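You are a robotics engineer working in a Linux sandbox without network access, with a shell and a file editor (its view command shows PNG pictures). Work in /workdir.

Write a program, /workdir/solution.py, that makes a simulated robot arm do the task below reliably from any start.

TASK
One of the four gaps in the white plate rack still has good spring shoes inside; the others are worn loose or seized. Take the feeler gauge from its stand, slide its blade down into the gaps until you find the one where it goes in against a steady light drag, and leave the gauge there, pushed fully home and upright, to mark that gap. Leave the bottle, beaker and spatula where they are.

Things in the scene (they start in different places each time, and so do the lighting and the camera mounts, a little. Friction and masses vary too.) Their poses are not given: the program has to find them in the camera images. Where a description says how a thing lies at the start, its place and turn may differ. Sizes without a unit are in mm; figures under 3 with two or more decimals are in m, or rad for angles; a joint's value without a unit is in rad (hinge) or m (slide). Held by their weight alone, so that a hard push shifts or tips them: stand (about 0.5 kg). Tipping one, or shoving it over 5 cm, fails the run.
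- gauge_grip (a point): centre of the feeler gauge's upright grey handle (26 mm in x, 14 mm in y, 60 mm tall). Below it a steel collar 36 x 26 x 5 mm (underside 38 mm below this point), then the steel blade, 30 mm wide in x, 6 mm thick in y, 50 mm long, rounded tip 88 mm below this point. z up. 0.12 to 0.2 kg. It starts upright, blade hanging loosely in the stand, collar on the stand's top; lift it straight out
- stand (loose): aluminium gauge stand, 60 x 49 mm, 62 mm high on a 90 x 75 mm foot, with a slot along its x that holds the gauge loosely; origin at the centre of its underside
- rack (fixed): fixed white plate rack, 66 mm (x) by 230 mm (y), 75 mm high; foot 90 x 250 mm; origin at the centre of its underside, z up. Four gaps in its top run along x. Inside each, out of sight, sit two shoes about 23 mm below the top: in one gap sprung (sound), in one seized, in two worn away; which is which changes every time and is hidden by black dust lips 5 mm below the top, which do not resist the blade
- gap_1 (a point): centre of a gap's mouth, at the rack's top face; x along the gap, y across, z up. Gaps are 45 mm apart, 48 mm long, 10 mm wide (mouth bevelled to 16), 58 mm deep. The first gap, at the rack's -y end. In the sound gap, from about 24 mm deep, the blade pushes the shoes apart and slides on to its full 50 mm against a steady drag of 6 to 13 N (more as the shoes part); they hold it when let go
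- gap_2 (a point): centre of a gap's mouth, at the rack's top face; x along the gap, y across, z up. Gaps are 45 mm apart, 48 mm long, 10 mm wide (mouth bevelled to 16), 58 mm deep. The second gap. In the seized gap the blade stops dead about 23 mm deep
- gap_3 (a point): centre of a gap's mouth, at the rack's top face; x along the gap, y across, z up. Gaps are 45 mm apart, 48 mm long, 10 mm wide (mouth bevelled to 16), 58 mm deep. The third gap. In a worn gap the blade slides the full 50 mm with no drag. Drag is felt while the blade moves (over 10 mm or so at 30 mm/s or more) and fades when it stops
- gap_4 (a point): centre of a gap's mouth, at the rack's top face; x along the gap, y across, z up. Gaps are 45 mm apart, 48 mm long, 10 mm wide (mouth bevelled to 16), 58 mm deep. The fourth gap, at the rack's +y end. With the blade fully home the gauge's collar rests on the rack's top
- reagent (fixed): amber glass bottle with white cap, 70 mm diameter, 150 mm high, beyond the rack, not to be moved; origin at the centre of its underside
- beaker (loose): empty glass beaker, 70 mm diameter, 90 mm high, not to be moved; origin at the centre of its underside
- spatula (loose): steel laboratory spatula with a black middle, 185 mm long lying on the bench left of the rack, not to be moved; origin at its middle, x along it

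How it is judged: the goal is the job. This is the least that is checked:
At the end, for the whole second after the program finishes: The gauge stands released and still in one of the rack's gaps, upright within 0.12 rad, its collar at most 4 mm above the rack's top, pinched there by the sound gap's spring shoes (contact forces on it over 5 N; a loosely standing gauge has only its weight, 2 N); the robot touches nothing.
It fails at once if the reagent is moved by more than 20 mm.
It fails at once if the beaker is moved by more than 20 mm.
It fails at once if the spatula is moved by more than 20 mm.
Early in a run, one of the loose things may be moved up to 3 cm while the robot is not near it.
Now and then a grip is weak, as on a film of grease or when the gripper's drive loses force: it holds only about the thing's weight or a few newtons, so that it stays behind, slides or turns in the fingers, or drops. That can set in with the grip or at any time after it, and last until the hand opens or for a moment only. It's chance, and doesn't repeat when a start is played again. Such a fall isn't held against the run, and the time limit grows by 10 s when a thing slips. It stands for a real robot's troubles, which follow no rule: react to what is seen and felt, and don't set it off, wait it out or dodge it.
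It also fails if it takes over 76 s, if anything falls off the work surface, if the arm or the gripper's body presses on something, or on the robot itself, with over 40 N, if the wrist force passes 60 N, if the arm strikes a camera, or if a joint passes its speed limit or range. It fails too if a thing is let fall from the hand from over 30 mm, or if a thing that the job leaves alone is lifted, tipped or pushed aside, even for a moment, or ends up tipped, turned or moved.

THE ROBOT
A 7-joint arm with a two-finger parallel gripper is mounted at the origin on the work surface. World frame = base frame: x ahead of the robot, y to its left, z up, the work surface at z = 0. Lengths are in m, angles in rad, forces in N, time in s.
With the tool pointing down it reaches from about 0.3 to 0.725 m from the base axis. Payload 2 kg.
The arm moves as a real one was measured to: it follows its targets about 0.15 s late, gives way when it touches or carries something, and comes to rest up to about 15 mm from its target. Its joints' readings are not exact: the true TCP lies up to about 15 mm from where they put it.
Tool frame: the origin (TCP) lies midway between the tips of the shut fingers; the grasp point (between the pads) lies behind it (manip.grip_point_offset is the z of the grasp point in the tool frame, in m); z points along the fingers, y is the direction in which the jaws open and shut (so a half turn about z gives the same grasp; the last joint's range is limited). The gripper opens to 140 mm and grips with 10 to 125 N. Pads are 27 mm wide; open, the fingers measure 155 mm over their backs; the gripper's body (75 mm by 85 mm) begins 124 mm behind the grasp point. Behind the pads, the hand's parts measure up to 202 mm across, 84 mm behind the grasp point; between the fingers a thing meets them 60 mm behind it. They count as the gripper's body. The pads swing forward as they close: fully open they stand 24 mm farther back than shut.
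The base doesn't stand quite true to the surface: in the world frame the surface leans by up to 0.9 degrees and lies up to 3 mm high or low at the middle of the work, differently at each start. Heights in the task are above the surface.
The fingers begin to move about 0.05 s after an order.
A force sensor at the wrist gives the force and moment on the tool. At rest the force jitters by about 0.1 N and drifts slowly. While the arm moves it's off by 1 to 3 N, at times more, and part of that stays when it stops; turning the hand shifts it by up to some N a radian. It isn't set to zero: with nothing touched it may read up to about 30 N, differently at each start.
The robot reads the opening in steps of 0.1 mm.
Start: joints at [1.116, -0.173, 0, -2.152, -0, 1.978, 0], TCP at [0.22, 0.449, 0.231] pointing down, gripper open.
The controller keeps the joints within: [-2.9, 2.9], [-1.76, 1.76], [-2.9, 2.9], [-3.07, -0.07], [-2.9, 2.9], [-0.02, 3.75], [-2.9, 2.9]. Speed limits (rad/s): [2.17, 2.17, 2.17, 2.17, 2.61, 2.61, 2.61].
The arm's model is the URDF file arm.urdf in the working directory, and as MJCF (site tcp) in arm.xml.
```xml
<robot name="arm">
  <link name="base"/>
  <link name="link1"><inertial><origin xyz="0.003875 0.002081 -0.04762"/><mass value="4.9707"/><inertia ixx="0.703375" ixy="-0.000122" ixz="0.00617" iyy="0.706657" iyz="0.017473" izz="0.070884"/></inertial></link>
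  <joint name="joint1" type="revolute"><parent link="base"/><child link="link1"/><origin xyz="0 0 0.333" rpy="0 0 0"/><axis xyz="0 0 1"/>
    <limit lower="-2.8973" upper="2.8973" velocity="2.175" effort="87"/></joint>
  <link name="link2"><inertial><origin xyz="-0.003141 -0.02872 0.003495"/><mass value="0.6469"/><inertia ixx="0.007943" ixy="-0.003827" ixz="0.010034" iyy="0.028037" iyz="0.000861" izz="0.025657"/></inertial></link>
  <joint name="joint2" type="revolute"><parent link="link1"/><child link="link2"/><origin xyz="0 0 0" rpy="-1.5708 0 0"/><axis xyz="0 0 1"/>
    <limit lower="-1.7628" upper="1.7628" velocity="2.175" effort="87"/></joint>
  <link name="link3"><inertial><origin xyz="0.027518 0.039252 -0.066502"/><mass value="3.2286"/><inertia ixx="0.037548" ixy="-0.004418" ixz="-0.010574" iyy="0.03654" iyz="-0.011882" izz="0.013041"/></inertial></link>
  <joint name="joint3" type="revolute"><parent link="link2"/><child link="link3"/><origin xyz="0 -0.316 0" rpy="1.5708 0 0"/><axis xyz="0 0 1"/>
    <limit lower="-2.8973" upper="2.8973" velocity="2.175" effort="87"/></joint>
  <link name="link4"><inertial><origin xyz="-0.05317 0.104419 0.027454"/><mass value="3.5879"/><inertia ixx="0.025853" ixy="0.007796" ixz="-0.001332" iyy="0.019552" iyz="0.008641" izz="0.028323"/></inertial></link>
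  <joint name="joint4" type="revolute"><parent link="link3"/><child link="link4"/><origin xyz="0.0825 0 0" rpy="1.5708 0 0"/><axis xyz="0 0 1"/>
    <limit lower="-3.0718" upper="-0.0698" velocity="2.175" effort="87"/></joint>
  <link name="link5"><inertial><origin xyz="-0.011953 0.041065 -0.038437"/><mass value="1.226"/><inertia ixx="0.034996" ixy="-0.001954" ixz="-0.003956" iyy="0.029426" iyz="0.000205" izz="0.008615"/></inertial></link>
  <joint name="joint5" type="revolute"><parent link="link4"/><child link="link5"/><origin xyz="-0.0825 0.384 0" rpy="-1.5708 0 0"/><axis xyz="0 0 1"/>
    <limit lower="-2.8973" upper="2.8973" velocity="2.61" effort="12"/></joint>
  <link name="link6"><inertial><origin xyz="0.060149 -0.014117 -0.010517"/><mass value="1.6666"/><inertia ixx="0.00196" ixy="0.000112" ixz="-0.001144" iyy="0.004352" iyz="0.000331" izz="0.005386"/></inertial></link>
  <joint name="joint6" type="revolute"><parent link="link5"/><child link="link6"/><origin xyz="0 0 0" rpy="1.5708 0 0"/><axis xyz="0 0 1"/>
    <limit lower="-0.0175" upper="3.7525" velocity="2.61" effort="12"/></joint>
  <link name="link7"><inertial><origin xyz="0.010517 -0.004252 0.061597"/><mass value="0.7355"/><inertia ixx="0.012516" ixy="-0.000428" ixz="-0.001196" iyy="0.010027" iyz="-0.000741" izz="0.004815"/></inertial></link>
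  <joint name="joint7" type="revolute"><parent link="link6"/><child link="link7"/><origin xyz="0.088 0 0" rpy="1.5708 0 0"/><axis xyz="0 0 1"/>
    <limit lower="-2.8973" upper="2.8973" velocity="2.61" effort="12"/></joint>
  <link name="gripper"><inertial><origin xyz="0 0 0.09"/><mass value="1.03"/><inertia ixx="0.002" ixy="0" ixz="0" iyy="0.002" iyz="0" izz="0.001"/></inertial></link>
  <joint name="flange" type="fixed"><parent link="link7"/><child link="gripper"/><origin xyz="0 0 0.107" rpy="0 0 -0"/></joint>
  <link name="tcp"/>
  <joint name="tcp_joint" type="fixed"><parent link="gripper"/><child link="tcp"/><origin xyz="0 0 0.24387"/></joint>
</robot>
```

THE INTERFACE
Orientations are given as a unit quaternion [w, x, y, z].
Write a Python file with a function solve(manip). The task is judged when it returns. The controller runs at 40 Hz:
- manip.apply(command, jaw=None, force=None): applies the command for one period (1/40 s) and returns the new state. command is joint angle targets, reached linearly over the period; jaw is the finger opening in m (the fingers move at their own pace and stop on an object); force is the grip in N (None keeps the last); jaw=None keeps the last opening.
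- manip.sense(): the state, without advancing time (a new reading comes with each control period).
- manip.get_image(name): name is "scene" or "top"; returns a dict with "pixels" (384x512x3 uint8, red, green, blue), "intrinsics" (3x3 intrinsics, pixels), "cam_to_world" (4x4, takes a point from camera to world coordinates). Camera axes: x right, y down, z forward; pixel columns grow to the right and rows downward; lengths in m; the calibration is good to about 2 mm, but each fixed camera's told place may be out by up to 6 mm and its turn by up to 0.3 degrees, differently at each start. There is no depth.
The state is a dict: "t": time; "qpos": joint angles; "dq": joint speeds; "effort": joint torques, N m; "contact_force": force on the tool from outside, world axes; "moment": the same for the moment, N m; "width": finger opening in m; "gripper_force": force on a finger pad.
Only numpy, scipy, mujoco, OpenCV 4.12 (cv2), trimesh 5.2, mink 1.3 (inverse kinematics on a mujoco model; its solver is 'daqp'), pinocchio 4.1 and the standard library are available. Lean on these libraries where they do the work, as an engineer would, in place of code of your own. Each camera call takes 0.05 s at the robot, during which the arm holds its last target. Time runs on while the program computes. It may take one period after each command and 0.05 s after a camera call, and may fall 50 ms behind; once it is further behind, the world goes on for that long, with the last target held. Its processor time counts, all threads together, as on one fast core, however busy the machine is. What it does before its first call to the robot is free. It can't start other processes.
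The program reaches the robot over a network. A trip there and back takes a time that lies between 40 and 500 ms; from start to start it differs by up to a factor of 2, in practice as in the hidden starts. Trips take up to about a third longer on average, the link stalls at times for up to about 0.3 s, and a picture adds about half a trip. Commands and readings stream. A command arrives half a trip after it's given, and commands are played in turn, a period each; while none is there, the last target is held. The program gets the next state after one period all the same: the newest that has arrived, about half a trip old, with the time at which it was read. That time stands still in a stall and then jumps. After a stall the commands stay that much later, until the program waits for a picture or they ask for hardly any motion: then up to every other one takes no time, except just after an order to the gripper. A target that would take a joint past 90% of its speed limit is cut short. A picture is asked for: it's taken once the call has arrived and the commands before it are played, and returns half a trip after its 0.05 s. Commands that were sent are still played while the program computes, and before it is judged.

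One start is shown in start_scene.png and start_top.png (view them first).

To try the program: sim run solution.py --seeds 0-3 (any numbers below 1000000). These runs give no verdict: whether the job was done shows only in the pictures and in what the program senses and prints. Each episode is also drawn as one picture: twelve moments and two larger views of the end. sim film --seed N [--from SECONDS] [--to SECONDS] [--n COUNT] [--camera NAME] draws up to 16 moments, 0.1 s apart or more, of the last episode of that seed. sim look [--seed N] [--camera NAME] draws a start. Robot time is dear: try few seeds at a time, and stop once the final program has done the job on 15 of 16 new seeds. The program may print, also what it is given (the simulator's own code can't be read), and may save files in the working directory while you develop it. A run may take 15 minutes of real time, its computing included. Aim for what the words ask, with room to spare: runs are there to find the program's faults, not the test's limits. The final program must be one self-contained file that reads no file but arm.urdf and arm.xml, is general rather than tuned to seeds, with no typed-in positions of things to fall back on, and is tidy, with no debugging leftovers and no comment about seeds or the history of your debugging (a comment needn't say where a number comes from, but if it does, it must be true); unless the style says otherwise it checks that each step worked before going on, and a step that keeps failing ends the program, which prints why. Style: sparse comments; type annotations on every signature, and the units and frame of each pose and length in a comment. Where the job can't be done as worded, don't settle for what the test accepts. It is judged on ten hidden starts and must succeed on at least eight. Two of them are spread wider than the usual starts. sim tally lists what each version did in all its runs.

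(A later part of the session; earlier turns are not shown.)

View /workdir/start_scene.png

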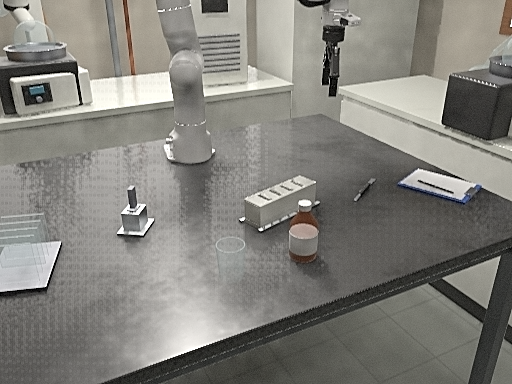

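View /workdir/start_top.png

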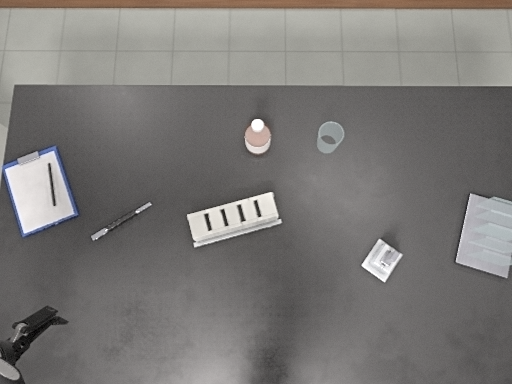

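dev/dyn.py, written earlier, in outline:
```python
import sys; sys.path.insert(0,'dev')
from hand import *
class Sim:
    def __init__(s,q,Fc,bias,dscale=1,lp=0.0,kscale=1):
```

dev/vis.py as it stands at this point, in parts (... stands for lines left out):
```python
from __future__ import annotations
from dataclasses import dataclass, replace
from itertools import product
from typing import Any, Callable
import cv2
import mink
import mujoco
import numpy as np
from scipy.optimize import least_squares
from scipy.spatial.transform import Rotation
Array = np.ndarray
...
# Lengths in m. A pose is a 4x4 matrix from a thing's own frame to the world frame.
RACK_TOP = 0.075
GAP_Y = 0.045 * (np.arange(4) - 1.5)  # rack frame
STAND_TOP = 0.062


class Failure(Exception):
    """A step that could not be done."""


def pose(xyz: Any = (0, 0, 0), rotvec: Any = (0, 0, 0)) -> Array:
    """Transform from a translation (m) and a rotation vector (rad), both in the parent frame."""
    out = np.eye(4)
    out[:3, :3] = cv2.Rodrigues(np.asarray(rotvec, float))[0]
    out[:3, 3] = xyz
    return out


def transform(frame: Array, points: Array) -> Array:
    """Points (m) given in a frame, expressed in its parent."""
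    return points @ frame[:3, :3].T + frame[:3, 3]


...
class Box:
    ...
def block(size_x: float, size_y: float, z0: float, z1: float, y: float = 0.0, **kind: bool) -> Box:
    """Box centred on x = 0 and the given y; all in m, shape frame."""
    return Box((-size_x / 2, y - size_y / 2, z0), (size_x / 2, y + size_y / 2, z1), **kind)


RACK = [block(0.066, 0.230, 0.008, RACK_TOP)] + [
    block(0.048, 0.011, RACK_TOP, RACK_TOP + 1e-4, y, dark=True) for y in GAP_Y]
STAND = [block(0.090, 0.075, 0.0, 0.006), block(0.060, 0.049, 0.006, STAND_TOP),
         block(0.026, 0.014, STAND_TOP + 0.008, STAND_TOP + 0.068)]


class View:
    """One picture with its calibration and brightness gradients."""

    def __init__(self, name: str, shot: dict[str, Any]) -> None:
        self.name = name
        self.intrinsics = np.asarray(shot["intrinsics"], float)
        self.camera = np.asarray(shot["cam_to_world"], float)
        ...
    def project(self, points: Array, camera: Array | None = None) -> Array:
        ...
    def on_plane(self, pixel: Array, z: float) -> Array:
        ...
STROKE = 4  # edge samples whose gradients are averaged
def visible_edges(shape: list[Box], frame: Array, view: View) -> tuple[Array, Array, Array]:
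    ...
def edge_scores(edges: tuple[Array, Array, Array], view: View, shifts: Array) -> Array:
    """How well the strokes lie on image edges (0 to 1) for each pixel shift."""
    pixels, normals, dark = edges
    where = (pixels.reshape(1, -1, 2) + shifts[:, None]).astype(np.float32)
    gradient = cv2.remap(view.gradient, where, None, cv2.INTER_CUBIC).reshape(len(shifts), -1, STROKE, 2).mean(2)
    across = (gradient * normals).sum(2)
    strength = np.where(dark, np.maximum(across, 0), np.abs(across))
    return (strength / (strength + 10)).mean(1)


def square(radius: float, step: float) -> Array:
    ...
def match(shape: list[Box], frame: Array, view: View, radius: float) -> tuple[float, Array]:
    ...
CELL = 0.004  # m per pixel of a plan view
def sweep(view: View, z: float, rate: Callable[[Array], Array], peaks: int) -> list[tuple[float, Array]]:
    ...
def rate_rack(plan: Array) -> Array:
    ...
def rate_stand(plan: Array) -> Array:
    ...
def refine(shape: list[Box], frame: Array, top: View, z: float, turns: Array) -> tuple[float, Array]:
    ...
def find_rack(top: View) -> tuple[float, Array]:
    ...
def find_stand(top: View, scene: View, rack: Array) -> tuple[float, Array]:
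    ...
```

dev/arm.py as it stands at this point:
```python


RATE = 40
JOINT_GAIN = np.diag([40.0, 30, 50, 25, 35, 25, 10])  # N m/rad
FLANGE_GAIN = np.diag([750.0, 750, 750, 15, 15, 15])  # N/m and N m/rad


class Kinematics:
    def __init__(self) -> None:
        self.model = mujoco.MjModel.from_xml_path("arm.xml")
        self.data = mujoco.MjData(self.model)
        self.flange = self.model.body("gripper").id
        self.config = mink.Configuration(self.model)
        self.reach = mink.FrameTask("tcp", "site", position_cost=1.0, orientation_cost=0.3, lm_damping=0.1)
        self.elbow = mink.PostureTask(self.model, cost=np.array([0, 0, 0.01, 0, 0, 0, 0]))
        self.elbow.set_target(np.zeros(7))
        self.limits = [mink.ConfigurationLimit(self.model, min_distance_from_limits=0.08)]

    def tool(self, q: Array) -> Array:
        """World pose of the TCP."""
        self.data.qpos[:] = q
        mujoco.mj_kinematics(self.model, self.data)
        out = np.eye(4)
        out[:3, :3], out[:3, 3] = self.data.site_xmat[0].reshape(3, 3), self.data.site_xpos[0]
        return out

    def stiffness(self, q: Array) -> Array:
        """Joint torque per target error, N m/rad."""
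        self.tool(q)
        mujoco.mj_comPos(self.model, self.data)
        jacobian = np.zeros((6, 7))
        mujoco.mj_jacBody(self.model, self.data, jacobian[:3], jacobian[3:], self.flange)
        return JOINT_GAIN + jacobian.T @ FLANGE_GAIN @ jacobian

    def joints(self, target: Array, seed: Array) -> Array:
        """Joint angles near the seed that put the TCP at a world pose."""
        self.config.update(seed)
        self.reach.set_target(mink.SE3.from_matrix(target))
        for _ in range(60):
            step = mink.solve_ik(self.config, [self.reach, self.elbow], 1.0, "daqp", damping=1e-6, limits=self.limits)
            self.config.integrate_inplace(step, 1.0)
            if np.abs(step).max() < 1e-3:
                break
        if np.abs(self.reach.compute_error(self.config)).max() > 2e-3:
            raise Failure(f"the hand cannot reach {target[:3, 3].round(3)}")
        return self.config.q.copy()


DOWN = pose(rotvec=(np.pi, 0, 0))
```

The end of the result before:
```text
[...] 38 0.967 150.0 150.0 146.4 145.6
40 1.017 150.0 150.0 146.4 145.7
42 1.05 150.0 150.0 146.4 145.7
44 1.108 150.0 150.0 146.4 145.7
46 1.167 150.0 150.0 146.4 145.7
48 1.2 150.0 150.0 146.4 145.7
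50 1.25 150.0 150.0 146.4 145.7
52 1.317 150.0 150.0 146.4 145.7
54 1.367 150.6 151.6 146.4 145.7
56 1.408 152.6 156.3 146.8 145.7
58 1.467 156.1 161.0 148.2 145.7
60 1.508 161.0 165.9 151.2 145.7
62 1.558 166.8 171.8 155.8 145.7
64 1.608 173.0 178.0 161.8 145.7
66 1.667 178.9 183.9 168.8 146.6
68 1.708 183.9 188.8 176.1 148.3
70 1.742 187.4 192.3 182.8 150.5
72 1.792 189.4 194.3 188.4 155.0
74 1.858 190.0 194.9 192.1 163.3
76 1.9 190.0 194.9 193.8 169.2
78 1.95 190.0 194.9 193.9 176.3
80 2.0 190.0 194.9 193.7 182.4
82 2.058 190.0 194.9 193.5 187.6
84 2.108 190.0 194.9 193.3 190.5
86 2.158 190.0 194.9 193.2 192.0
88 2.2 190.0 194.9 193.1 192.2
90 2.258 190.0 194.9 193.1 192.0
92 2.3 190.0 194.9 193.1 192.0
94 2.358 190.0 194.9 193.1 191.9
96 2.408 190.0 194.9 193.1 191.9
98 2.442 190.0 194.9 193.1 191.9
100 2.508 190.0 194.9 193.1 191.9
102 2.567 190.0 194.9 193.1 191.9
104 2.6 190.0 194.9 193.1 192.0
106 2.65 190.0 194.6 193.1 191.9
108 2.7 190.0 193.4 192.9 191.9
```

```bash
cd /workdir; cat > solution.py <<'E'
"""Mark the plate rack's sound gap with the feeler gauge.

The rack, the stand and the fingers are found by fitting edge models to both cameras. One least-squares
fit of these sightings gives the joint offsets, the camera errors and the places of the things. The gaps
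are then probed in turn and told apart by the force on the moving blade.

Lengths are in m and angles in rad. A pose is a 4x4 matrix from a thing's own frame to the world frame.
"""
from __future__ import annotations

from dataclasses import dataclass
from itertools import product
from typing import Any, Callable, NamedTuple

import cv2
import mink
import mujoco
import numpy as np
from scipy.optimize import least_squares

Array = np.ndarray
State = dict[str, Any]
cv2.setNumThreads(1)


class Failure(Exception):
    """A step that could not be done."""


def pose(xyz: Any = (0, 0, 0), rotvec: Any = (0, 0, 0)) -> Array:
    """Transform from a translation (m) and a rotation vector (rad), both in the parent frame."""
    out = np.eye(4)
    out[:3, :3] = cv2.Rodrigues(np.asarray(rotvec, float))[0]
    out[:3, 3] = xyz
    return out


def raised(frame: Array, height: float) -> Array:
    """A world pose moved up by a height (m)."""
    return pose((0, 0, height)) @ frame


def transform(frame: Array, points: Array) -> Array:
    """Points (m) given in a frame, expressed in its parent."""
    return points @ frame[:3, :3].T + frame[:3, 3]


def offset(frame: Array, other: Array) -> Array:
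    """Origin of one world pose (other) in the frame of another, m."""
    return (other[:3, 3] - frame[:3, 3]) @ frame[:3, :3]


# ---------------------------------------------------------------- shapes

class Box(NamedTuple):
    low: tuple[float, float, float]  # m, shape frame
    high: tuple[float, float, float]  # m, shape frame
    dark: bool  # a flat patch darker than its surroundings


def block(size_x: float, size_y: float, z0: float, z1: float, y: float = 0.0, dark: bool = False) -> Box:
    """Box centred on x = 0 and the given y; all in m, shape frame."""
    return Box((-size_x / 2, y - size_y / 2, z0), (size_x / 2, y + size_y / 2, z1), dark)


def prism(profile: Any, width: float) -> Array:
    """Corners (m) of a (y, z) profile drawn out to a width along x, both given in mm in the shape frame."""
    return np.array([(x, y, z) for y, z in profile for x in (-width / 2, width / 2)]) / 1000


# m; the rack and stand frames have their origins at the centre of the top face, z up
RACK_HEIGHT = 0.075
STAND_HEIGHT = 0.062
GAP_Y = 0.045 * (np.arange(4) - 1.5)
RACK = [block(0.066, 0.230, -0.060, 0.0)] + [block(0.048, 0.011, 0.0, 1e-4, y, dark=True) for y in GAP_Y]
STAND = [block(0.090, 0.075, -STAND_HEIGHT, -0.056), block(0.060, 0.049, -0.056, 0.0),
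         block(0.026, 0.014, 0.008, 0.068)]

# m; the gauge frame has its origin at the centre of the collar's underside, z up
BLADE_LENGTH = 0.050
HANDLE_TOP = 0.068
HANDLE_THICKNESS = 0.014
GAUGE = [prism([(-3, 0), (3, 0), (3, -48), (0, -50), (-3, -48)], 30),
         prism([(-13, 0), (13, 0), (13, 5), (-13, 5)], 36),
         prism([(-7, 5), (7, 5), (7, 68), (-7, 68)], 26)]
DOWN = pose(rotvec=(np.pi, 0, 0))
# TCP in the gauge frame, m: just above the collar, which then stops the gauge from sliding up
GRASP = pose((0, 0, 0.008)) @ DOWN

HAND_BODY = prism([(-75, -142), (75, -142), (75, -200), (-75, -200)], 40)  # m, tool frame
HAND_CENTRE = np.array([0, 0, -0.06])  # m, tool frame: middle of the fingers' outline


def finger_parts(opening: float) -> list[Array]:
    """Convex parts of both fingers (m, tool frame) at an opening (m)."""
    shut = -0.049  # rad, lean of the 100 mm links
    lean = np.arcsin(opening / 0.2 + np.sin(shut))
    slide = np.array([500 * opening, 100 * (np.cos(lean) - np.cos(shut))])  # mm
    cos, sin = np.cos(lean - shut), np.sin(lean - shut)
    parts = [prism(np.array(profile) + slide, width) for profile, width in (
        ([(0, 0), (7, 0), (7, -63), (0, -63)], 24),
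        ([(0, -41), (11, -41), (11, -73), (0, -73)], 24),
        ([(5, -68), (30, -73), (30, -84), (5, -84)], 24))]
    parts += [prism((np.array(profile) - pivot) @ [[cos, -sin], [sin, cos]] + pivot, width)
              for profile, pivot, width in (
                  ([(2.7, -74), (12.7, -74), (17.7, -178), (7.7, -178)], (12.7, -178), 32),
                  ([(20, -85), (32, -82), (52, -150), (42, -153)], (30.6, -184.5), 25))]
    return parts + [part * [1, -1, 1] for part in parts]


# ---------------------------------------------------------------- vision

STROKE = 4  # edge samples whose gradients are averaged
CELL = 0.004  # m per pixel of a plan view


class View:
    """One picture with its calibration and brightness gradients."""

    def __init__(self, name: str, shot: dict[str, Any]) -> None:
        self.name = name
        self.intrinsics = np.asarray(shot["intrinsics"], float)
        self.camera = np.asarray(shot["cam_to_world"], float)  # world pose, m
        self.grey = cv2.GaussianBlur(cv2.cvtColor(shot["pixels"], cv2.COLOR_RGB2GRAY).astype(np.float32), (0, 0), 0.6)
        self.gradient = np.dstack([cv2.Sobel(self.grey, -1, dx, 1 - dx, scale=1 / 8) for dx in (1, 0)])

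    def project(self, points: Array, camera: Array | None = None) -> Array:
        """Pixels of world points (m), optionally for another world pose of the camera."""
        camera = self.camera if camera is None else camera
        rays = (points - camera[:3, 3]) @ camera[:3, :3] @ self.intrinsics.T
        return rays[..., :2] / rays[..., 2:]

    def on_plane(self, pixel: Array, z: float) -> Array:
        """World point (m) at height z (m) that is seen at a pixel."""
        ray = self.camera[:3, :3] @ np.linalg.solve(self.intrinsics, [*pixel, 1.0])
        return self.camera[:3, 3] + ray * (z - self.camera[2, 3]) / ray[2]


class Edges(NamedTuple):
    pixels: Array  # strokes x STROKE x 2
    normals: Array  # outward, in the picture
    dark: Array  # whether the inside must be the darker side


def box_edges(shape: list[Box], frame: Array, view: View) -> Edges:
    """Strokes along the visible edges of a shape at a world pose."""
    eye = transform(np.linalg.inv(frame), view.camera[:3, 3])
    scale = view.intrinsics[0, 0] / np.linalg.norm(eye)
    lines, centres, dark = [], [], []
    for box in shape:
        bounds = np.array([box.low, box.high])
        facing = np.array([eye < bounds[0], eye > bounds[1]])
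        for axis, i, j in product(range(3), (0, 1), (0, 1)):
            a, b = (axis + 1) % 3, (axis + 2) % 3
            faces = int(facing[i, a]) + int(facing[j, b])
            length = bounds[1, axis] - bounds[0, axis]
            seen = length * scale * np.sqrt(1 - eye[axis] ** 2 / (eye @ eye))
            if faces == 0 or (box.dark and faces == 2) or seen < 2:
                continue
            count = max(1, round(seen / 5))
            line = np.empty((count * STROKE, 3))
            line[:, axis] = bounds[0, axis] + length * (np.arange(len(line)) + 1) / (len(line) + 1)
            line[:, a], line[:, b] = bounds[i, a], bounds[j, b]
            lines.append(line)
            centres += [bounds.mean(0)] * count
            dark += [box.dark] * count
    points = np.concatenate(lines)
    hidden = np.zeros(len(points), bool)
    for box in (solid for solid in shape if not solid.dark):
        hits = (np.array([np.add(box.low, 2e-4), np.add(box.high, -2e-4)])[:, None] - points) / (eye - points + 1e-12)
        hidden |= np.maximum(hits.min(0).max(1), 0) < hits.max(0).min(1)
    keep = ~hidden.reshape(-1, STROKE).any(1)
    pixels = view.project(transform(frame, points)).reshape(-1, STROKE, 2)
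    tangent = pixels[:, -1] - pixels[:, 0]
    normals = tangent[:, ::-1] * [1, -1] / np.linalg.norm(tangent, axis=1, keepdims=True)
    outward = pixels.mean(1) - view.project(transform(frame, np.array(centres)))
    normals *= np.where((normals * outward).sum(1) < 0, -1, 1)[:, None]
    return Edges(pixels[keep], normals[keep], np.array(dark)[keep])


def outline(parts: list[Array], covers: list[Array], view: View, dark: bool) -> Edges:
    """Strokes around convex parts, except where others (covers) overlap them; corners in m, world frame."""
    zoom = 8
    corners = view.project(np.concatenate(parts))
    origin = np.floor(corners.min(0)) - 3
    size = ((corners.max(0) + 3 - origin) * zoom).astype(int)
    shown, covered = np.zeros((2, *size[::-1]), np.uint8)
    for canvas, group in ((shown, parts), (covered, covers)):
        for part in group:
            hull = cv2.convexHull(np.round((view.project(part) - origin) * zoom * 16).astype(np.int32))
            cv2.fillConvexPoly(canvas, hull, 1, shift=4)
    covered = cv2.dilate(covered, np.ones((zoom + 1, zoom + 1)))
    rims = [contour[::6, 0] for contour in cv2.findContours(shown, cv2.RETR_LIST, cv2.CHAIN_APPROX_NONE)[0]]
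    strokes = np.concatenate([rim[:len(rim) // STROKE * STROKE] for rim in rims]).reshape(-1, STROKE, 2)
    tangent = strokes[:, -1] - strokes[:, 0]
    length = np.linalg.norm(tangent, axis=1)
    keep = (length > 1.8 * zoom) & ~covered[strokes[..., 1], strokes[..., 0]].any(1)
    normals = tangent[keep, ::-1] * [-1, 1] / length[keep, None]
    return Edges(strokes[keep] / zoom + origin, normals, np.full(len(normals), dark))


def edge_scores(edges: Edges, view: View, shifts: Array) -> Array:
    """How well the strokes lie on image edges (0 to 1) for each pixel shift."""
    where = (edges.pixels.reshape(1, -1, 2) + shifts[:, None]).astype(np.float32)
    gradient = cv2.remap(view.gradient, where, None, cv2.INTER_CUBIC).reshape(len(shifts), -1, STROKE, 2).mean(2)
    across = (gradient * edges.normals).sum(2)
    strength = np.where(edges.dark, np.maximum(across, 0), np.abs(across))
    return (strength / (strength + 10)).mean(1)


def match(edges: Edges, view: View, radius: float) -> tuple[float, Array]:
    """Best score and its pixel shift within a radius (pixels)."""
    score, best = 0.0, np.zeros(2)
    for span, step in ((radius, 1.0), (0.8, 0.4), (0.3, 0.1)):
        ticks = np.arange(-span, span + step / 2, step)
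        shifts = best + np.stack(np.meshgrid(ticks, ticks), -1).reshape(-1, 2)
        scores = edge_scores(edges, view, shifts)
        score, best = float(scores.max()), shifts[scores.argmax()]
    return score, best


def sweep(top: View, z: float, rate: Callable[[Array], Array], peaks: int) -> list[Array]:
    """Likely world poses, best first, from rating plan views of the plane at height z (m) at every turn."""
    half = 150
    to_image = top.intrinsics @ np.linalg.inv(top.camera)[:3]
    cells = np.array([[CELL, 0, -half * CELL], [0, CELL, -half * CELL], [0, 0, 0], [0, 0, 1]])
    found = []
    for yaw in np.arange(-np.pi / 2, np.pi / 2, np.pi / 24):
        frame = pose((0.5, 0, z), (0, 0, yaw))  # centred on the arm's reach
        rating = rate(cv2.warpPerspective(top.grey, to_image @ frame @ cells, (2 * half, 2 * half),
                                          flags=cv2.INTER_LINEAR | cv2.WARP_INVERSE_MAP,
                                          borderMode=cv2.BORDER_REPLICATE))
        rows, cols = np.nonzero((rating == cv2.dilate(rating, np.ones((9, 9)))) & (rating > 0.3 * rating.max()))
        spots = transform(frame, np.c_[cols - half, rows - half, 0 * cols] * CELL)
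        reach = np.hypot(spots[:, 0], spots[:, 1])
        values = np.where((reach > 0.28) & (reach < 0.8) & (spots[:, 0] > 0.15), rating[rows, cols], -1)
        found += [(values[k], pose(spots[k], (0, 0, yaw))) for k in np.argsort(-values)[:peaks]]
    return [frame for _, frame in sorted(found, key=lambda item: -item[0])]


def rate_gaps(plan: Array) -> Array:
    template = np.ones((57, 17), np.float32)
    rows = (np.arange(57) - 28) * CELL
    template[np.abs(rows[:, None] - GAP_Y).min(1) < 0.0055, 2:-2] = 0
    padded = cv2.copyMakeBorder(plan, 28, 28, 8, 8, cv2.BORDER_REPLICATE)
    return cv2.matchTemplate(padded, template - template.mean(), cv2.TM_CCORR)


def rate_foot(plan: Array) -> Array:
    level = np.log(plan + 40)
    rating = np.zeros_like(plan)
    for axis, reach, run in ((1, 11, (1, 15)), (0, 9, (19, 1))):
        slope = np.abs(cv2.Sobel(level, -1, axis, 1 - axis, scale=1 / 8))
        side = cv2.blur(slope / (slope + 0.08), run)
        rating += np.roll(side, reach, axis) + np.roll(side, -reach, axis)
    return rating


def refine(shape: list[Box], frame: Array, top: View, turns: Array) -> tuple[float, Array]:
    """Best score and world pose among small turns (rad) and level shifts of a shape in the top view."""
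    frames = [frame @ pose(rotvec=(0, 0, turn)) for turn in turns]
    (score, shift), best = max(((match(box_edges(shape, f, top), top, 3), f) for f in frames), key=lambda t: t[0][0])
    best[:3, 3] = top.on_plane(top.project(best[:3, 3]) + shift, best[2, 3])
    return score, best


def find_rack(top: View) -> Array:
    """World pose of the rack."""
    frame = sweep(top, RACK_HEIGHT, rate_gaps, 1)[0]
    for span in (0.09, 0.02):
        score, frame = refine(RACK, frame, top, np.linspace(-span, span, 9))
    if score < 0.45:
        raise Failure("the rack is not to be seen")
    return frame


def find_stand(top: View, scene: View, rack: Array) -> Array:
    """World pose of the stand, given that of the rack."""
    feet = [f for f in sweep(top, 0.005, rate_foot, 4) if np.any(np.abs(offset(rack, f)[:2]) > (0.07, 0.15))]
    tries = [refine(STAND, raised(foot, STAND_HEIGHT - 0.005), top, np.zeros(1)) for foot in feet[:20]]
    _, frame = max(tries, key=lambda t: t[0] + match(box_edges(STAND, t[1], scene), scene, 6)[0])
    for span in (0.12, 0.04):
        score, frame = refine(STAND, frame, top, np.linspace(-span, span, 7))
    if score < 0.3:
        raise Failure("the stand is not to be seen")
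    return frame


# ---------------------------------------------------------------- arm

RATE = 40  # Hz
# The arm behaves as a spring and damper in each joint and at the flange, with dry friction (SI units).
JOINT_SPRING = np.diag([40.0, 30, 50, 25, 35, 25, 10])
JOINT_DAMPER = np.diag([4.0, 6, 5, 5, 3, 2, 1])
FLANGE_SPRING = np.diag([750.0, 750, 750, 15, 15, 15])
FLANGE_DAMPER = np.diag([37.0, 37, 37, 2, 2, 2])
FRICTION = np.array([0.65, 1.05, 0.55, 0.93, 0.75, 0.88, 0.48])
BIAS = np.array([0.0, -1.3, 0.0, 0.95, 0.0, 0.0, 0.0])


class Model:
    """Kinematics and dynamics of the arm."""

    def __init__(self) -> None:
        self.model = mujoco.MjModel.from_xml_path("arm.xml")
        self.data = mujoco.MjData(self.model)
        self.flange = self.model.body("gripper").id
        self.config = mink.Configuration(self.model)
        self.reach = mink.FrameTask("tcp", "site", position_cost=1.0, orientation_cost=0.3, lm_damping=0.1)
        self.elbow = mink.PostureTask(self.model, cost=np.array([0, 0, 0.01, 0, 0, 0, 0]))
        self.elbow.set_target(np.zeros(7))
        self.limits = [mink.ConfigurationLimit(self.model, min_distance_from_limits=0.08)]

    def tool(self, q: Array) -> Array:
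        """World pose of the TCP."""
        self.data.qpos[:] = q
        mujoco.mj_kinematics(self.model, self.data)
        out = np.eye(4)
        out[:3, :3], out[:3, 3] = self.data.site_xmat[0].reshape(3, 3), self.data.site_xpos[0]
        return out

    def joints(self, target: Array, seed: Array) -> Array:
        """Joint angles near the seed that put the TCP at a world pose."""
        self.config.update(seed)
        self.reach.set_target(mink.SE3.from_matrix(target))
        for _ in range(60):
            step = mink.solve_ik(self.config, [self.reach, self.elbow], 1.0, "daqp", damping=1e-6, limits=self.limits)
            self.config.integrate_inplace(step, 1.0)
            if np.abs(step).max() < 1e-3:
                break
        if np.abs(self.reach.compute_error(self.config)).max() > 2e-3:
            raise Failure(f"the hand cannot reach {target[:3, 3].round(3)}")
        return self.config.q.copy()

    def response(self, q: Array) -> tuple[Array, Array, Array, Array]:
        """Stiffness, damping and inertia in joint space, and the torque that carries 1 N at the flange."""
        self.tool(q)
        mujoco.mj_comPos(self.model, self.data)
        mujoco.mj_makeM(self.model, self.data)
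        jacobian, inertia = np.zeros((6, 7)), np.zeros((7, 7))
        mujoco.mj_jacBody(self.model, self.data, jacobian[:3], jacobian[3:], self.flange)
        for row, unit in zip(inertia, np.eye(7)):
            mujoco.mj_mulM(self.model, self.data, row, unit)
        return (JOINT_SPRING + jacobian.T @ FLANGE_SPRING @ jacobian,
                JOINT_DAMPER + jacobian.T @ FLANGE_DAMPER @ jacobian, inertia, jacobian[2])


def ease(duration: float) -> Array:
    """Minimum-jerk progress from 0 to 1, one value per period."""
    u = np.linspace(0, 1, int(duration * RATE) + 2)[1:]
    return u ** 3 * (10 - 15 * u + 6 * u ** 2)


def cruise(duration: float) -> Array:
    """Progress from 0 to 1 at a steady speed between short ramps, one value per period."""
    speed = np.convolve(np.ones(max(1, round(duration * RATE))), np.hanning(9))
    return np.cumsum(speed) / speed.sum()


class Arm:
    """Moves the arm, feeding its friction, damping and inertia forward."""

    def __init__(self, manip: Any, model: Model) -> None:
        self.manip, self.model = manip, model
        self.state: State = manip.sense()
        self.wanted = np.array(self.state["qpos"])  # as the joints read
        self.command = self.wanted.copy()
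        self.offsets = np.zeros(7)  # true minus read angles
        self.heading = np.zeros(7)  # which way each joint last turned, -1 to 1
        self.trim = np.zeros(7)  # N m
        self.load = 0.0  # N

    def tool(self, state: State | None = None) -> Array:
        """Measured world pose of the TCP."""
        return self.model.tool((state or self.state)["qpos"] + self.offsets)

    def send(self, jaw: float | None = None, force: float | None = None) -> None:
        """Plays one period; jaw is the opening in m."""
        self.state = self.manip.apply(self.command, jaw, force)

    def follow(self, path: Array, limit: float = np.inf) -> list[State]:
        """Plays a joint path, breaking off if the wrist force changes by the limit (N); returns the readings."""
        padded = np.vstack([self.wanted, path, path[-1], path[-1]])
        start, readings = self.state["contact_force"], []
        for before, q, after in zip(padded, padded[1:], padded[2:]):
            stiffness, damping, inertia, carry = self.model.response(q)
            self.heading = np.clip(self.heading + np.clip((after - q) / 2e-4, -0.7, 0.7), -1, 1)
            torque = (inertia @ (after - 2 * q + before) * RATE ** 2 + damping @ (after - before) * RATE / 2
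                      + FRICTION * self.heading + BIAS + self.trim + self.load * carry)
            self.wanted, self.command = q, q + np.linalg.solve(stiffness, torque)
            self.send()
            readings.append(self.state)
            if np.linalg.norm(self.state["contact_force"] - start) > limit:
                break
        return readings

    def solve(self, target: Array, seed: Array) -> Array:
        """Joint readings for a world pose of the TCP."""
        return self.model.joints(target, seed + self.offsets) - self.offsets

    def swing(self, target: Array) -> None:
        """Moves through free space to a world pose of the TCP, straight in joint space."""
        change = self.solve(target, self.wanted) - self.wanted
        turn = np.abs(change).max()
        self.follow(self.wanted + ease(max(1.35 * turn, 1.4 * np.sqrt(turn), 0.3))[:, None] * change)

    def slide(self, target: Array, progress: Array, limit: float = np.inf) -> list[State]:
        """Moves the TCP straight to a nearby world pose; the limit (N) is as for follow."""
        here = mink.SE3.from_matrix(self.model.tool(self.wanted + self.offsets))
        middle = self.solve(here.interpolate(mink.SE3.from_matrix(target), 0.5).as_matrix(), self.wanted)
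        curve = np.polyfit([0, 0.5, 1], [self.wanted, middle, self.solve(target, middle)], 2)
        return self.follow(np.vander(progress, 3) @ curve, limit)

    def correct(self) -> None:
        """Works off the error left at rest in free space."""
        error = self.wanted - self.state["qpos"]
        stiffness = self.model.response(self.wanted)[0]
        goal, self.wanted = self.wanted, self.wanted - error
        self.trim += GAIN * stiffness @ error
        self.follow(self.wanted + ease(0.3)[:, None] * error)
E
cat > dev/t5.py <<'E'
import sys; sys.path.insert(0,'dev'); sys.path.insert(0,'.')
from dyn import Sim
import solution as S
from solution import *
np.set_printoptions(precision=1,suppress=True)
class Man:
    def __init__(s,q,rng):
        s.sim=Sim(q,np.array([.68,1.15,.6,.97,.82,.92,.5])*rng.uniform(.88,1.12,7),np.array([0,-1.3,-.1,.95,0,0,0])+rng.normal(0,1,7)*[.1,.3,.1,.2,.07,.07,.02],rng.uniform(.85,1.1)); s.Q=[]
    def sense(s): return dict(qpos=s.sim.d.qpos.copy(),contact_force=np.zeros(3))
    def apply(s,c,j,f): s.Q.append(s.sim.step(c)); return s.sense()
m=Model()
for g in (0,.5,1):
  S.GAIN=g; E=[]
  for k in range(16):
    rng=np.random.default_rng(k); man=Man(np.array([.3,0,0,-2,.4,2,0]),rng); a=Arm(man,m); e=[]
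    def rest(T):
        for i in range(8): a.send()
        e.append((a.tool()[:3,3]-T[:3,3])*1e3)
    T=pose((rng.uniform(.42,.65),rng.uniform(-.3,.2),.15),(0,0,rng.uniform(-.5,.5)))@DOWN
    a.swing(T); rest(T); a.correct(); rest(T); a.correct(); rest(T)
    T=raised(T,-.07); a.slide(T,ease(.9)); rest(T); a.correct(); rest(T)
    T=raised(T,.07); a.slide(T,ease(.9)); rest(T)
    T=T@pose((0,-.045,0)); a.slide(T,ease(.6)); rest(T); a.correct(); rest(T)
    T=raised(T,-.026); a.slide(T,ease(.6)); rest(T)
    E.append(e)
  E=np.array(E); print(g); print(np.sqrt((E**2).mean(0)).T); print(np.abs(E).max((0,2)))
q0=np.array([1.116,-.173,0,-2.152,0,1.978,0])
for r in (.4,.5,.6,.65):
  for b in (-.25,0,.3,.6):
    for lean,yaw,bb in (((-.55,-.15),1.3,b),((.45,-.3),-.8,b/2-.6)):
      try: q=m.joints(pose((r*np.cos(bb),r*np.sin(bb),.2),(*lean,0))@pose(rotvec=(0,0,yaw))@DOWN,q0); print(r,round(bb,2),q,end=' | ')
      except Failure as f: print(r,bb,f,end=' | ')
    print()
E
python dev/t5.py
```

```text
0
[[0.8 0.7 0.8 0.9 0.7 0.9 0.8 0.7 0.9]
 [0.5 0.5 0.5 0.4 0.4 0.5 0.5 0.5 0.4]
 [0.4 0.5 0.5 0.4 0.5 0.4 0.3 0.4 0.4]]
[1.5 1.5 1.5 2.1 1.5 2.1 2.  1.6 2.1]
0.5
[[0.8 0.5 0.3 0.3 0.2 1.  0.8 0.4 0.5]
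 [0.5 0.4 0.2 0.2 0.1 0.3 0.3 0.2 0.2]
 [0.4 0.3 0.1 0.2 0.2 0.4 0.2 0.2 0.2]]
[1.5 1.2 0.6 0.8 0.5 1.9 1.6 0.9 1. ]
1
[[0.8 0.3 0.2 0.3 0.3 1.1 0.9 0.2 0.9]
 [0.5 0.2 0.2 0.2 0.2 0.4 0.3 0.1 0.3]
 [0.4 0.2 0.2 0.3 0.1 0.4 0.3 0.1 0.3]]
[1.5 0.8 0.6 0.8 0.8 2.2 1.7 0.8 1.7]
0.4 -0.25 [ 0.2 -0.6 -0.  -2.7 -0.7  2.1 -0.8] | 0.4 -0.72 [-1.1 -0.2 -0.  -2.4  0.5  1.8 -0.5] | 
0.4 0 [ 0.4 -0.4 -0.  -2.6 -0.6  2.  -0.6] | 0.4 -0.6 [-1.  -0.3 -0.  -2.4  0.5  1.9 -0.4] | 
0.4 0.3 [ 0.7 -0.3 -0.  -2.4 -0.5  1.8 -0.4] | 0.4 -0.45 [-0.9 -0.4 -0.  -2.5  0.6  1.9 -0.3] | 
0.4 0.6 [ 1.  -0.1 -0.  -2.2 -0.4  1.7 -0.2] | 0.4 -0.3 [-0.7 -0.5 -0.  -2.6  0.6  2.  -0.2] | 
0.5 -0.25 [ 0.1 -0.3 -0.  -2.5 -0.7  2.2 -0.8] | 0.5 -0.72 [-1.   0.  -0.  -2.   0.5  1.8 -0.4] | 
0.5 0 [ 0.3 -0.1 -0.  -2.3 -0.6  2.  -0.6] | 0.5 -0.6 [-0.9 -0.  -0.  -2.1  0.5  1.9 -0.3] | 
0.5 0.3 [ 0.6  0.  -0.  -2.1 -0.5  1.8 -0.4] | 0.5 -0.45 [-0.8 -0.1 -0.  -2.2  0.6  2.  -0.2] | 
0.5 0.6 [ 0.9  0.2 -0.  -1.9 -0.5  1.7 -0.3] | 0.5 -0.3 [-0.6 -0.2 -0.  -2.3  0.6  2.  -0.1] | 
0.6 -0.25 [ 0.   0.  -0.  -2.2 -0.7  2.2 -0.9] | 0.6 -0.72 [-1.   0.3 -0.  -1.7  0.5  1.7 -0.3] | 
0.6 0 [ 0.3  0.1 -0.  -2.  -0.6  2.  -0.7] | 0.6 -0.6 [-0.9  0.3 -0.  -1.8  0.5  1.8 -0.3] | 
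0.6 0.3 [ 0.6  0.3 -0.  -1.7 -0.6  1.8 -0.5] | 0.6 -0.45 [-0.7  0.2 -0.  -1.9  0.6  1.9 -0.2] | 
0.6 0.6 [ 0.9  0.5 -0.  -1.5 -0.5  1.6 -0.4] | 0.6 -0.3 [-0.6  0.1 -0.  -2.   0.6  2.  -0.1] | 
0.65 -0.25 [-0.   0.1 -0.  -2.  -0.7  2.2 -0.9] | 0.65 -0.72 [-1.   0.5 -0.  -1.4  0.5  1.7 -0.3] | 
0.65 0 [ 0.3  0.3 -0.  -1.8 -0.6  2.  -0.8] | 0.65 -0.6 [-0.9  0.4 -0.  -1.5  0.5  1.8 -0.2] | 
0.65 0.3 [ 0.6  0.4 -0.  -1.5 -0.5  1.7 -0.6] | 0.65 -0.45 [-0.7  0.3 -0.  -1.7  0.6  1.9 -0.1] | 
0.65 0.6 [ 0.9  0.7 -0.  -1.2 -0.5  1.5 -0.4] | 0.65 -0.3 [-0.5  0.3 -0.  -1.8  0.6  2.  -0. ] |
```

```bash
cd /workdir; sed -i 's/GAIN \* stiffness/0.5 * stiffness/' solution.py; cp solution.py dev/base.py; cat > dev/job.py <<'E'

    def look(self, name: str) -> View:
        """Takes a picture; the state read with it is later than every command given."""
        view = View(name, self.manip.get_image(name))
        self.state = self.manip.sense()
        return view

    def rest(self) -> View:
        """Lets the arm come to rest; returns the scene picture."""
        for _ in range(3):
            for _ in range(5):
                self.send()
            view = self.look("scene")
            if np.abs(self.state["dq"]).max() < 0.04:
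                break
        return view

    def grip(self, opening: float, force: float) -> None:
        """Moves the jaws gently to an opening (m) with a force (N)."""
        width = self.state["width"]
        for share in np.linspace(0, 1, max(4, int(abs(opening - width) / 0.1 * RATE)))[1:]:
            self.send(width + share * (opening - width), force)


# ---------------------------------------------------------------- calibration

class Sighting(NamedTuple):
    view: View
    pixel: Array
    qpos: Array | None  # joint readings, if it is the hand that was seen


class Survey:
    """Fits joint offsets, camera errors and the places of the rack and stand to all sightings."""

    PARTS = {"hand": slice(0, 7), "top": slice(7, 13), "scene": slice(13, 19),
             "rack": slice(19, 22), "stand": slice(22, 25)}
    SPREAD = np.r_[[0.008] * 7, ([0.0035] * 3 + [0.003] * 3) * 2, [0.05, 0.05, 0.004] * 2]  # rad and m
    PIXEL_NOISE = 0.35

    def __init__(self, model: Model) -> None:
        self.model = model
        self.errors = np.zeros(len(self.SPREAD))
        self.guesses: dict[str, Array] = {}  # world poses
        self.sightings: dict[str, list[Sighting]] = {"hand": []}

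    def place(self, thing: str) -> Array:
        """World pose of the rack or the stand."""
        return pose(self.errors[self.PARTS[thing]]) @ self.guesses[thing]

    def camera(self, view: View, errors: Array) -> Array:
        """Corrected world pose of a camera."""
        return view.camera @ pose(*errors[self.PARTS[view.name]].reshape(2, 3))

    def as_seen(self, frame: Array, view: View) -> Array:
        """The world pose at which the view's own calibration shows a true world pose."""
        return view.camera @ np.linalg.inv(self.camera(view, self.errors)) @ frame

    def predict(self, thing: str, view: View, qpos: Array | None, errors: Array) -> Array:
        """Pixel of the hand's centre or of a thing's origin."""
        error = errors[self.PARTS[thing]]
        if qpos is None:
            point = self.guesses[thing][:3, 3] + error
        else:
            point = transform(self.model.tool(qpos + error), HAND_CENTRE)
        return view.project(point, self.camera(view, errors))

    def add(self, thing: str, view: View, shift: Array, qpos: Array | None = None) -> None:
        """Notes that a thing was seen shifted by some pixels from where it was expected."""
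        self.sightings[thing].append(Sighting(view, self.predict(thing, view, qpos, self.errors) + shift, qpos))

    def fit(self) -> None:
        def misfit(scaled: Array) -> Array:
            errors = scaled * self.SPREAD
            return np.concatenate([(self.predict(thing, s.view, s.qpos, errors) - s.pixel) / self.PIXEL_NOISE
                                   for thing, group in self.sightings.items() for s in group] + [scaled])

        self.errors = least_squares(misfit, self.errors / self.SPREAD, method="lm", ftol=1e-3).x * self.SPREAD

    def enter(self, thing: str, shape: list[Box], frame: Array, top: View, scene: View) -> None:
        """Starts afresh with a thing found at a world pose in the top view."""
        self.guesses[thing] = frame
        self.errors[self.PARTS[thing]] = 0
        self.sightings[thing] = []
        for view, radius in ((top, 1), (scene, 9)):
            shift = match(box_edges(shape, frame, view), view, radius)[1]
            self.sightings[thing].append(Sighting(view, view.project(frame[:3, 3]) + shift, None))


# ---------------------------------------------------------------- job

OPENING = 0.046  # m
GRIP_FORCE = 80.0  # N
GAUGE_WEIGHT = 1.6  # N
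CLEAR_HEIGHT = 0.23  # m, world z of the TCP at which the blade clears the bottle
HOVER = 0.018  # m, blade tip above the rack


class Job:
    def __init__(self, manip: Any, model: Model) -> None:
        self.arm = Arm(manip, model)
        self.survey = Survey(model)
        self.holding = False

    def see_hand(self, view: View, radius: float) -> bool:
        arm = self.arm
        tool = self.survey.as_seen(arm.tool(), view)
        covers = [transform(tool, HAND_BODY)]
        if self.holding:
            covers += [transform(tool @ np.linalg.inv(GRASP), part) for part in GAUGE[:2]]
        edges = outline([transform(tool, part) for part in finger_parts(arm.state["width"])], covers, view, True)
        score, shift = match(edges, view, radius)
        print(f"{arm.state['t']:.1f} hand", view.name, round(score, 2), shift.round(1))
        if score < 0.25:
            return False
        self.survey.add("hand", view, shift, arm.state["qpos"])
        return True

    def update(self) -> None:
        self.survey.fit()
        self.arm.offsets = self.survey.errors[Survey.PARTS["hand"]]

    def show_hand(self, frame: Array, lean: tuple[float, float], yaw: float) -> tuple[View, View]:
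        spot = self.top.on_plane(self.top.project(frame[:3, 3]), 0.2)
        spot[:2] *= np.clip(np.hypot(*spot[:2]), 0.4, 0.65) / np.hypot(*spot[:2])
        self.arm.swing(pose(spot, (*lean, 0)) @ pose(rotvec=(0, 0, yaw)) @ DOWN)
        scene, top = self.arm.rest(), self.arm.look("top")
        self.see_hand(scene, 11)
        self.see_hand(top, 13)
        self.update()
        return top, scene

    def align(self, target: Callable[[], Array]) -> View:
        arm = self.arm
        for _ in range(4):
            view = arm.rest()
            self.see_hand(view, 4)
            self.update()
            miss = offset(target(), arm.tool())
            print("   miss", (miss * 1e3).round(1), arm.state["contact_force"].round(1), arm.state["width"])
            if np.linalg.norm(miss) < 0.0015:
                break
            arm.correct()
            arm.slide(target(), ease(0.35))
        return view

    def run(self) -> None:
        arm, survey = self.arm, self.survey
        arm.send(OPENING)
        self.top = top = arm.look("top")
        scene = arm.look("scene")
        survey.enter("rack", RACK, find_rack(top), top, scene)
        top, scene = self.show_hand(survey.place("rack") @ pose((0, -0.03, 0)), (-0.55, -0.15), 1.3)
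        survey.enter("stand", STAND, find_stand(top, scene, survey.place("rack")), top, scene)
        self.show_hand(survey.place("stand"), (0.45, -0.3), -0.8)
        above = lambda: raised(survey.place("stand") @ GRASP, 0.075)
        arm.swing(above())
        self.align(above)
        grasp = survey.place("stand") @ GRASP
        arm.slide(grasp, ease(0.9), 8)
        arm.rest()
        print("at grasp", (offset(grasp, arm.tool()) * 1e3).round(1), arm.state["contact_force"].round(1))
        arm.grip(0.0, GRIP_FORCE)
        arm.rest()
        print("closed", (offset(grasp, arm.tool()) * 1e3).round(1), arm.state["contact_force"].round(1), arm.state["width"], arm.state["gripper_force"])
        self.holding, arm.load = True, GAUGE_WEIGHT
        arm.slide(above(), ease(0.9))
        arm.rest()
        print("lifted", arm.state["contact_force"].round(1), arm.state["width"])
        arm.slide(raised(grasp, CLEAR_HEIGHT - grasp[2, 3]), ease(0.7))
        for k, y in enumerate(GAP_Y):
            at = lambda depth: survey.place("rack") @ pose((0, y, BLADE_LENGTH - depth)) @ GRASP
            depth = lambda s: offset(at(0), arm.tool(s))[2]
            if k == 0:
                arm.swing(raised(at(0), CLEAR_HEIGHT - at(0)[2, 3]))
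            arm.slide(at(-HOVER), ease(0.7))
            self.align(lambda: at(-HOVER))
            arm.slide(at(0.011), ease(0.6), 8)
            arm.rest()
            base = arm.state["contact_force"]
            print("gap", k + 1, (offset(at(0), arm.tool()) * 1e3).round(1), base.round(1))
            rs = arm.slide(at(0.046), cruise(0.75))
            for _ in range(20):
                arm.send()
                rs.append(arm.state)
            print(" ".join(f"{depth(s)*1e3:.0f}:{s['contact_force'][2]-base[2]:.1f}" for s in rs[8:]))
            arm.rest()
            print("end", (offset(at(0), arm.tool()) * 1e3).round(1), (arm.state["contact_force"] - base).round(1))
            arm.slide(at(-HOVER), ease(0.9))


def solve(manip: Any) -> None:
    try:
        Job(manip, Model()).run()
    except Failure as reason:
        print(f"Stopped: {reason}")
E
cat > dev/wrap.py <<'E'

import pickle as _pk, os as _os
_solve=solve
class _Rec:
    def __init__(s,m): s.m=m; s.log=[]; s.ims=[]; s.grip_point_offset=m.grip_point_offset
    def sense(s): return s.m.sense()
    def apply(s,c,j=None,f=None):
        st=s.m.apply(c,j,f); s.log.append((np.array(c),st,j)); return st
    def get_image(s,n):
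        im=s.m.get_image(n); J=_jobs[-1]
        s.ims.append((n,im,s.m.sense(),J.survey.errors.copy(),dict(J.survey.guesses),len(s.log))); return im
_jobs=[]; _init=Job.__init__
def _i(self,*a): _jobs.append(self); _init(self,*a)
Job.__init__=_i
def solve(manip):
    r=_Rec(manip)
    try: _solve(r)
    finally:
        k=len(_os.listdir('/workdir/dev/runs')); print('rec',k,'t',manip.sense()['t'])
        _pk.dump((r.log,r.ims),open(f'/workdir/dev/runs/{k:03d}.pkl','wb'))
E
mkdir -p dev/runs; cat dev/base.py dev/job.py dev/wrap.py > dev/run.py; sim run dev/run.py --seeds 2
```

```text
seed 2: ran (38.58 s, 0.29 s of it while the program computed)
  peaks (forces smoothed over 0.04 s; joint_speed as a share of its limit): {'wrist_N': 19.89, 'joint_speed': 0.63}
  printed:
    3.0 hand scene 0.8 [1.7 1.1]
    3.0 hand top 0.72 [-3.4  1.1]
    6.0 hand scene 0.63 [ 1.4 -0.7]
    6.0 hand top 0.35 [-0.1 -3.2]
    7.7 hand scene 0.69 [-0.1  0.1]
       miss [-0.8  0.4  0.3] [ -0.9  -3.2 -12.6] 0.04598100000000001
    at grasp [-0.9  0.9  0. ] [ -0.2  -3.2 -12.6]
    closed [-0.6  1.1 -0.1] [ -0.5  -3.3 -10.7] 0.012969000000000001 77.82590746879578
    lifted [ -0.5  -3.1 -14.1] 0.012969000000000001
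    15.4 hand scene 0.64 [-0.1 -0.2]
       miss [ 0.1  0.5 -0. ] [ -0.5  -3.4 -14. ] 0.012969000000000001
    gap 1 [ 0.2  0.5 11. ] [ -0.4  -2.9 -14.2]
    11:0.0 11:0.0 11:0.0 11:-0.1 11:-0.1 11:0.2 11:0.2 11:0.3 12:0.5 12:0.3 12:0.0 12:-0.3 13:0.4 13:0.3 13:0.6 13:0.6 16:0.4 17:0.3 18:0.5 19:0.3 20:0.4 21:0.1 21:0.0 21:0.0 21:0.0 21:0.0 22:-0.3 23:-0.6 24:-0.3 26:-0.2 30:0.8 32:0.5 34:0.1 35:-0.2 36:-0.1 37:-0.1 38:-0.2 39:0.0 40:0.2 41:0.2 42:0.4 42:0.4 43:-0.4 44:-0.2 45:-0.8 46:-0.8 46:-0.1 46:0.2 46:0.2 46:0.3 46:0.2
    end [ 0.1  0.5 46. ] [ 0.2 -0.   0.4]
    21.1 hand scene 0.65 [-0.1 -0.3]
       miss [ 0.2  0.1 -0.1] [ -0.5  -3.  -14.1] 0.012969000000000001
    gap 2 [-0.   0.2 11.1] [ -0.4  -3.5 -13.9]
    11:-0.4 11:-0.3 11:-0.2 11:-0.3 11:-0.1 11:-0.3 11:-0.4 11:0.1 11:0.8 12:0.8 12:1.0 13:0.3 14:-0.2 15:-0.6 16:-0.0 17:0.2 18:0.2 19:-0.3 22:0.2 23:0.3 24:-0.4 25:-0.1 26:0.2 27:0.5 28:4.9 28:5.6 29:5.4 29:5.3 29:5.4 30:5.1 30:5.3 30:5.2 30:5.2 30:5.2 31:4.1 32:3.6 33:4.2 34:3.4 37:3.6 39:3.0 40:3.1 40:2.6 41:2.2 42:2.3 42:2.6 42:2.7 43:3.1 43:2.8 43:3.0 43:3.4 43:3.0
    end [ 1.  -0.8 42.9] [0.  0.4 3.2]
    26.8 hand scene 0.73 [-0.2  0. ]
       miss [0.1 0.  0.3] [ -0.8  -4.2 -14.2] 0.012969000000000001
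    gap 3 [ 0.   0.1 11.2] [ -0.6  -3.4 -14.2]
    11:0.0 11:0.0 11:0.0 11:0.2 11:0.1 11:0.1 11:0.3 11:0.4 11:0.9 12:1.0 12:0.7 14:0.6 15:0.5 16:0.2 17:0.1 17:0.0 18:-0.1 19:0.5 20:0.7 21:0.8 21:0.7 22:0.2 23:0.2 24:0.0 26:4.5 26:4.9 26:6.0 26:7.7 26:8.0 26:8.9 26:9.8 26:11.0 26:12.5 26:13.7 26:14.1 26:15.3 26:16.8 26:17.9 26:18.7 26:20.3 26:20.7 26:20.6 26:20.4 26:20.5 26:21.1 26:21.4 26:21.4 26:21.4 26:21.4 26:21.5 26:21.3
    end [ 1.4 -0.7 26.2] [-3.5 -1.3 21.6]
    32.7 hand scene 0.73 [-0.1 -0.6]
       miss [ 0.2 -0.2 -0.1] [ -1.2  -3.6 -14. ] 0.012969000000000001
    gap 4 [-0.  -0.  11.3] [ -0.4  -3.8 -14.1]
    11:0.0 11:0.1 11:0.1 11:0.2 11:0.1 11:0.1 11:0.4 11:0.9 12:1.0 12:1.2 13:0.6 13:0.3 13:0.3 13:0.3 13:0.3 19:-0.2 19:-0.2 19:-0.3 20:-0.1 21:-0.3 22:-0.5 23:-0.2 25:-0.1 26:-0.1 26:0.1 27:0.2 28:0.4 29:0.5 29:0.3 30:0.1 31:0.2 32:0.1 33:0.3 34:-0.2 35:-0.4 37:-0.5 38:0.0 39:-0.3 41:-0.4 43:-0.6 44:-0.6 45:-0.7 46:-0.9 46:-0.8 46:-0.7 46:-0.4 46:-0.4 46:-0.1 46:0.0 46:-0.1 46:-0.1
    end [-0.   0.  46.3] [ 0.2  0.5 -0.1]
    rec 0 t 36.9833
seed 2 drawn, picture: /workdir/pics/film_17_2.png
1 run
```

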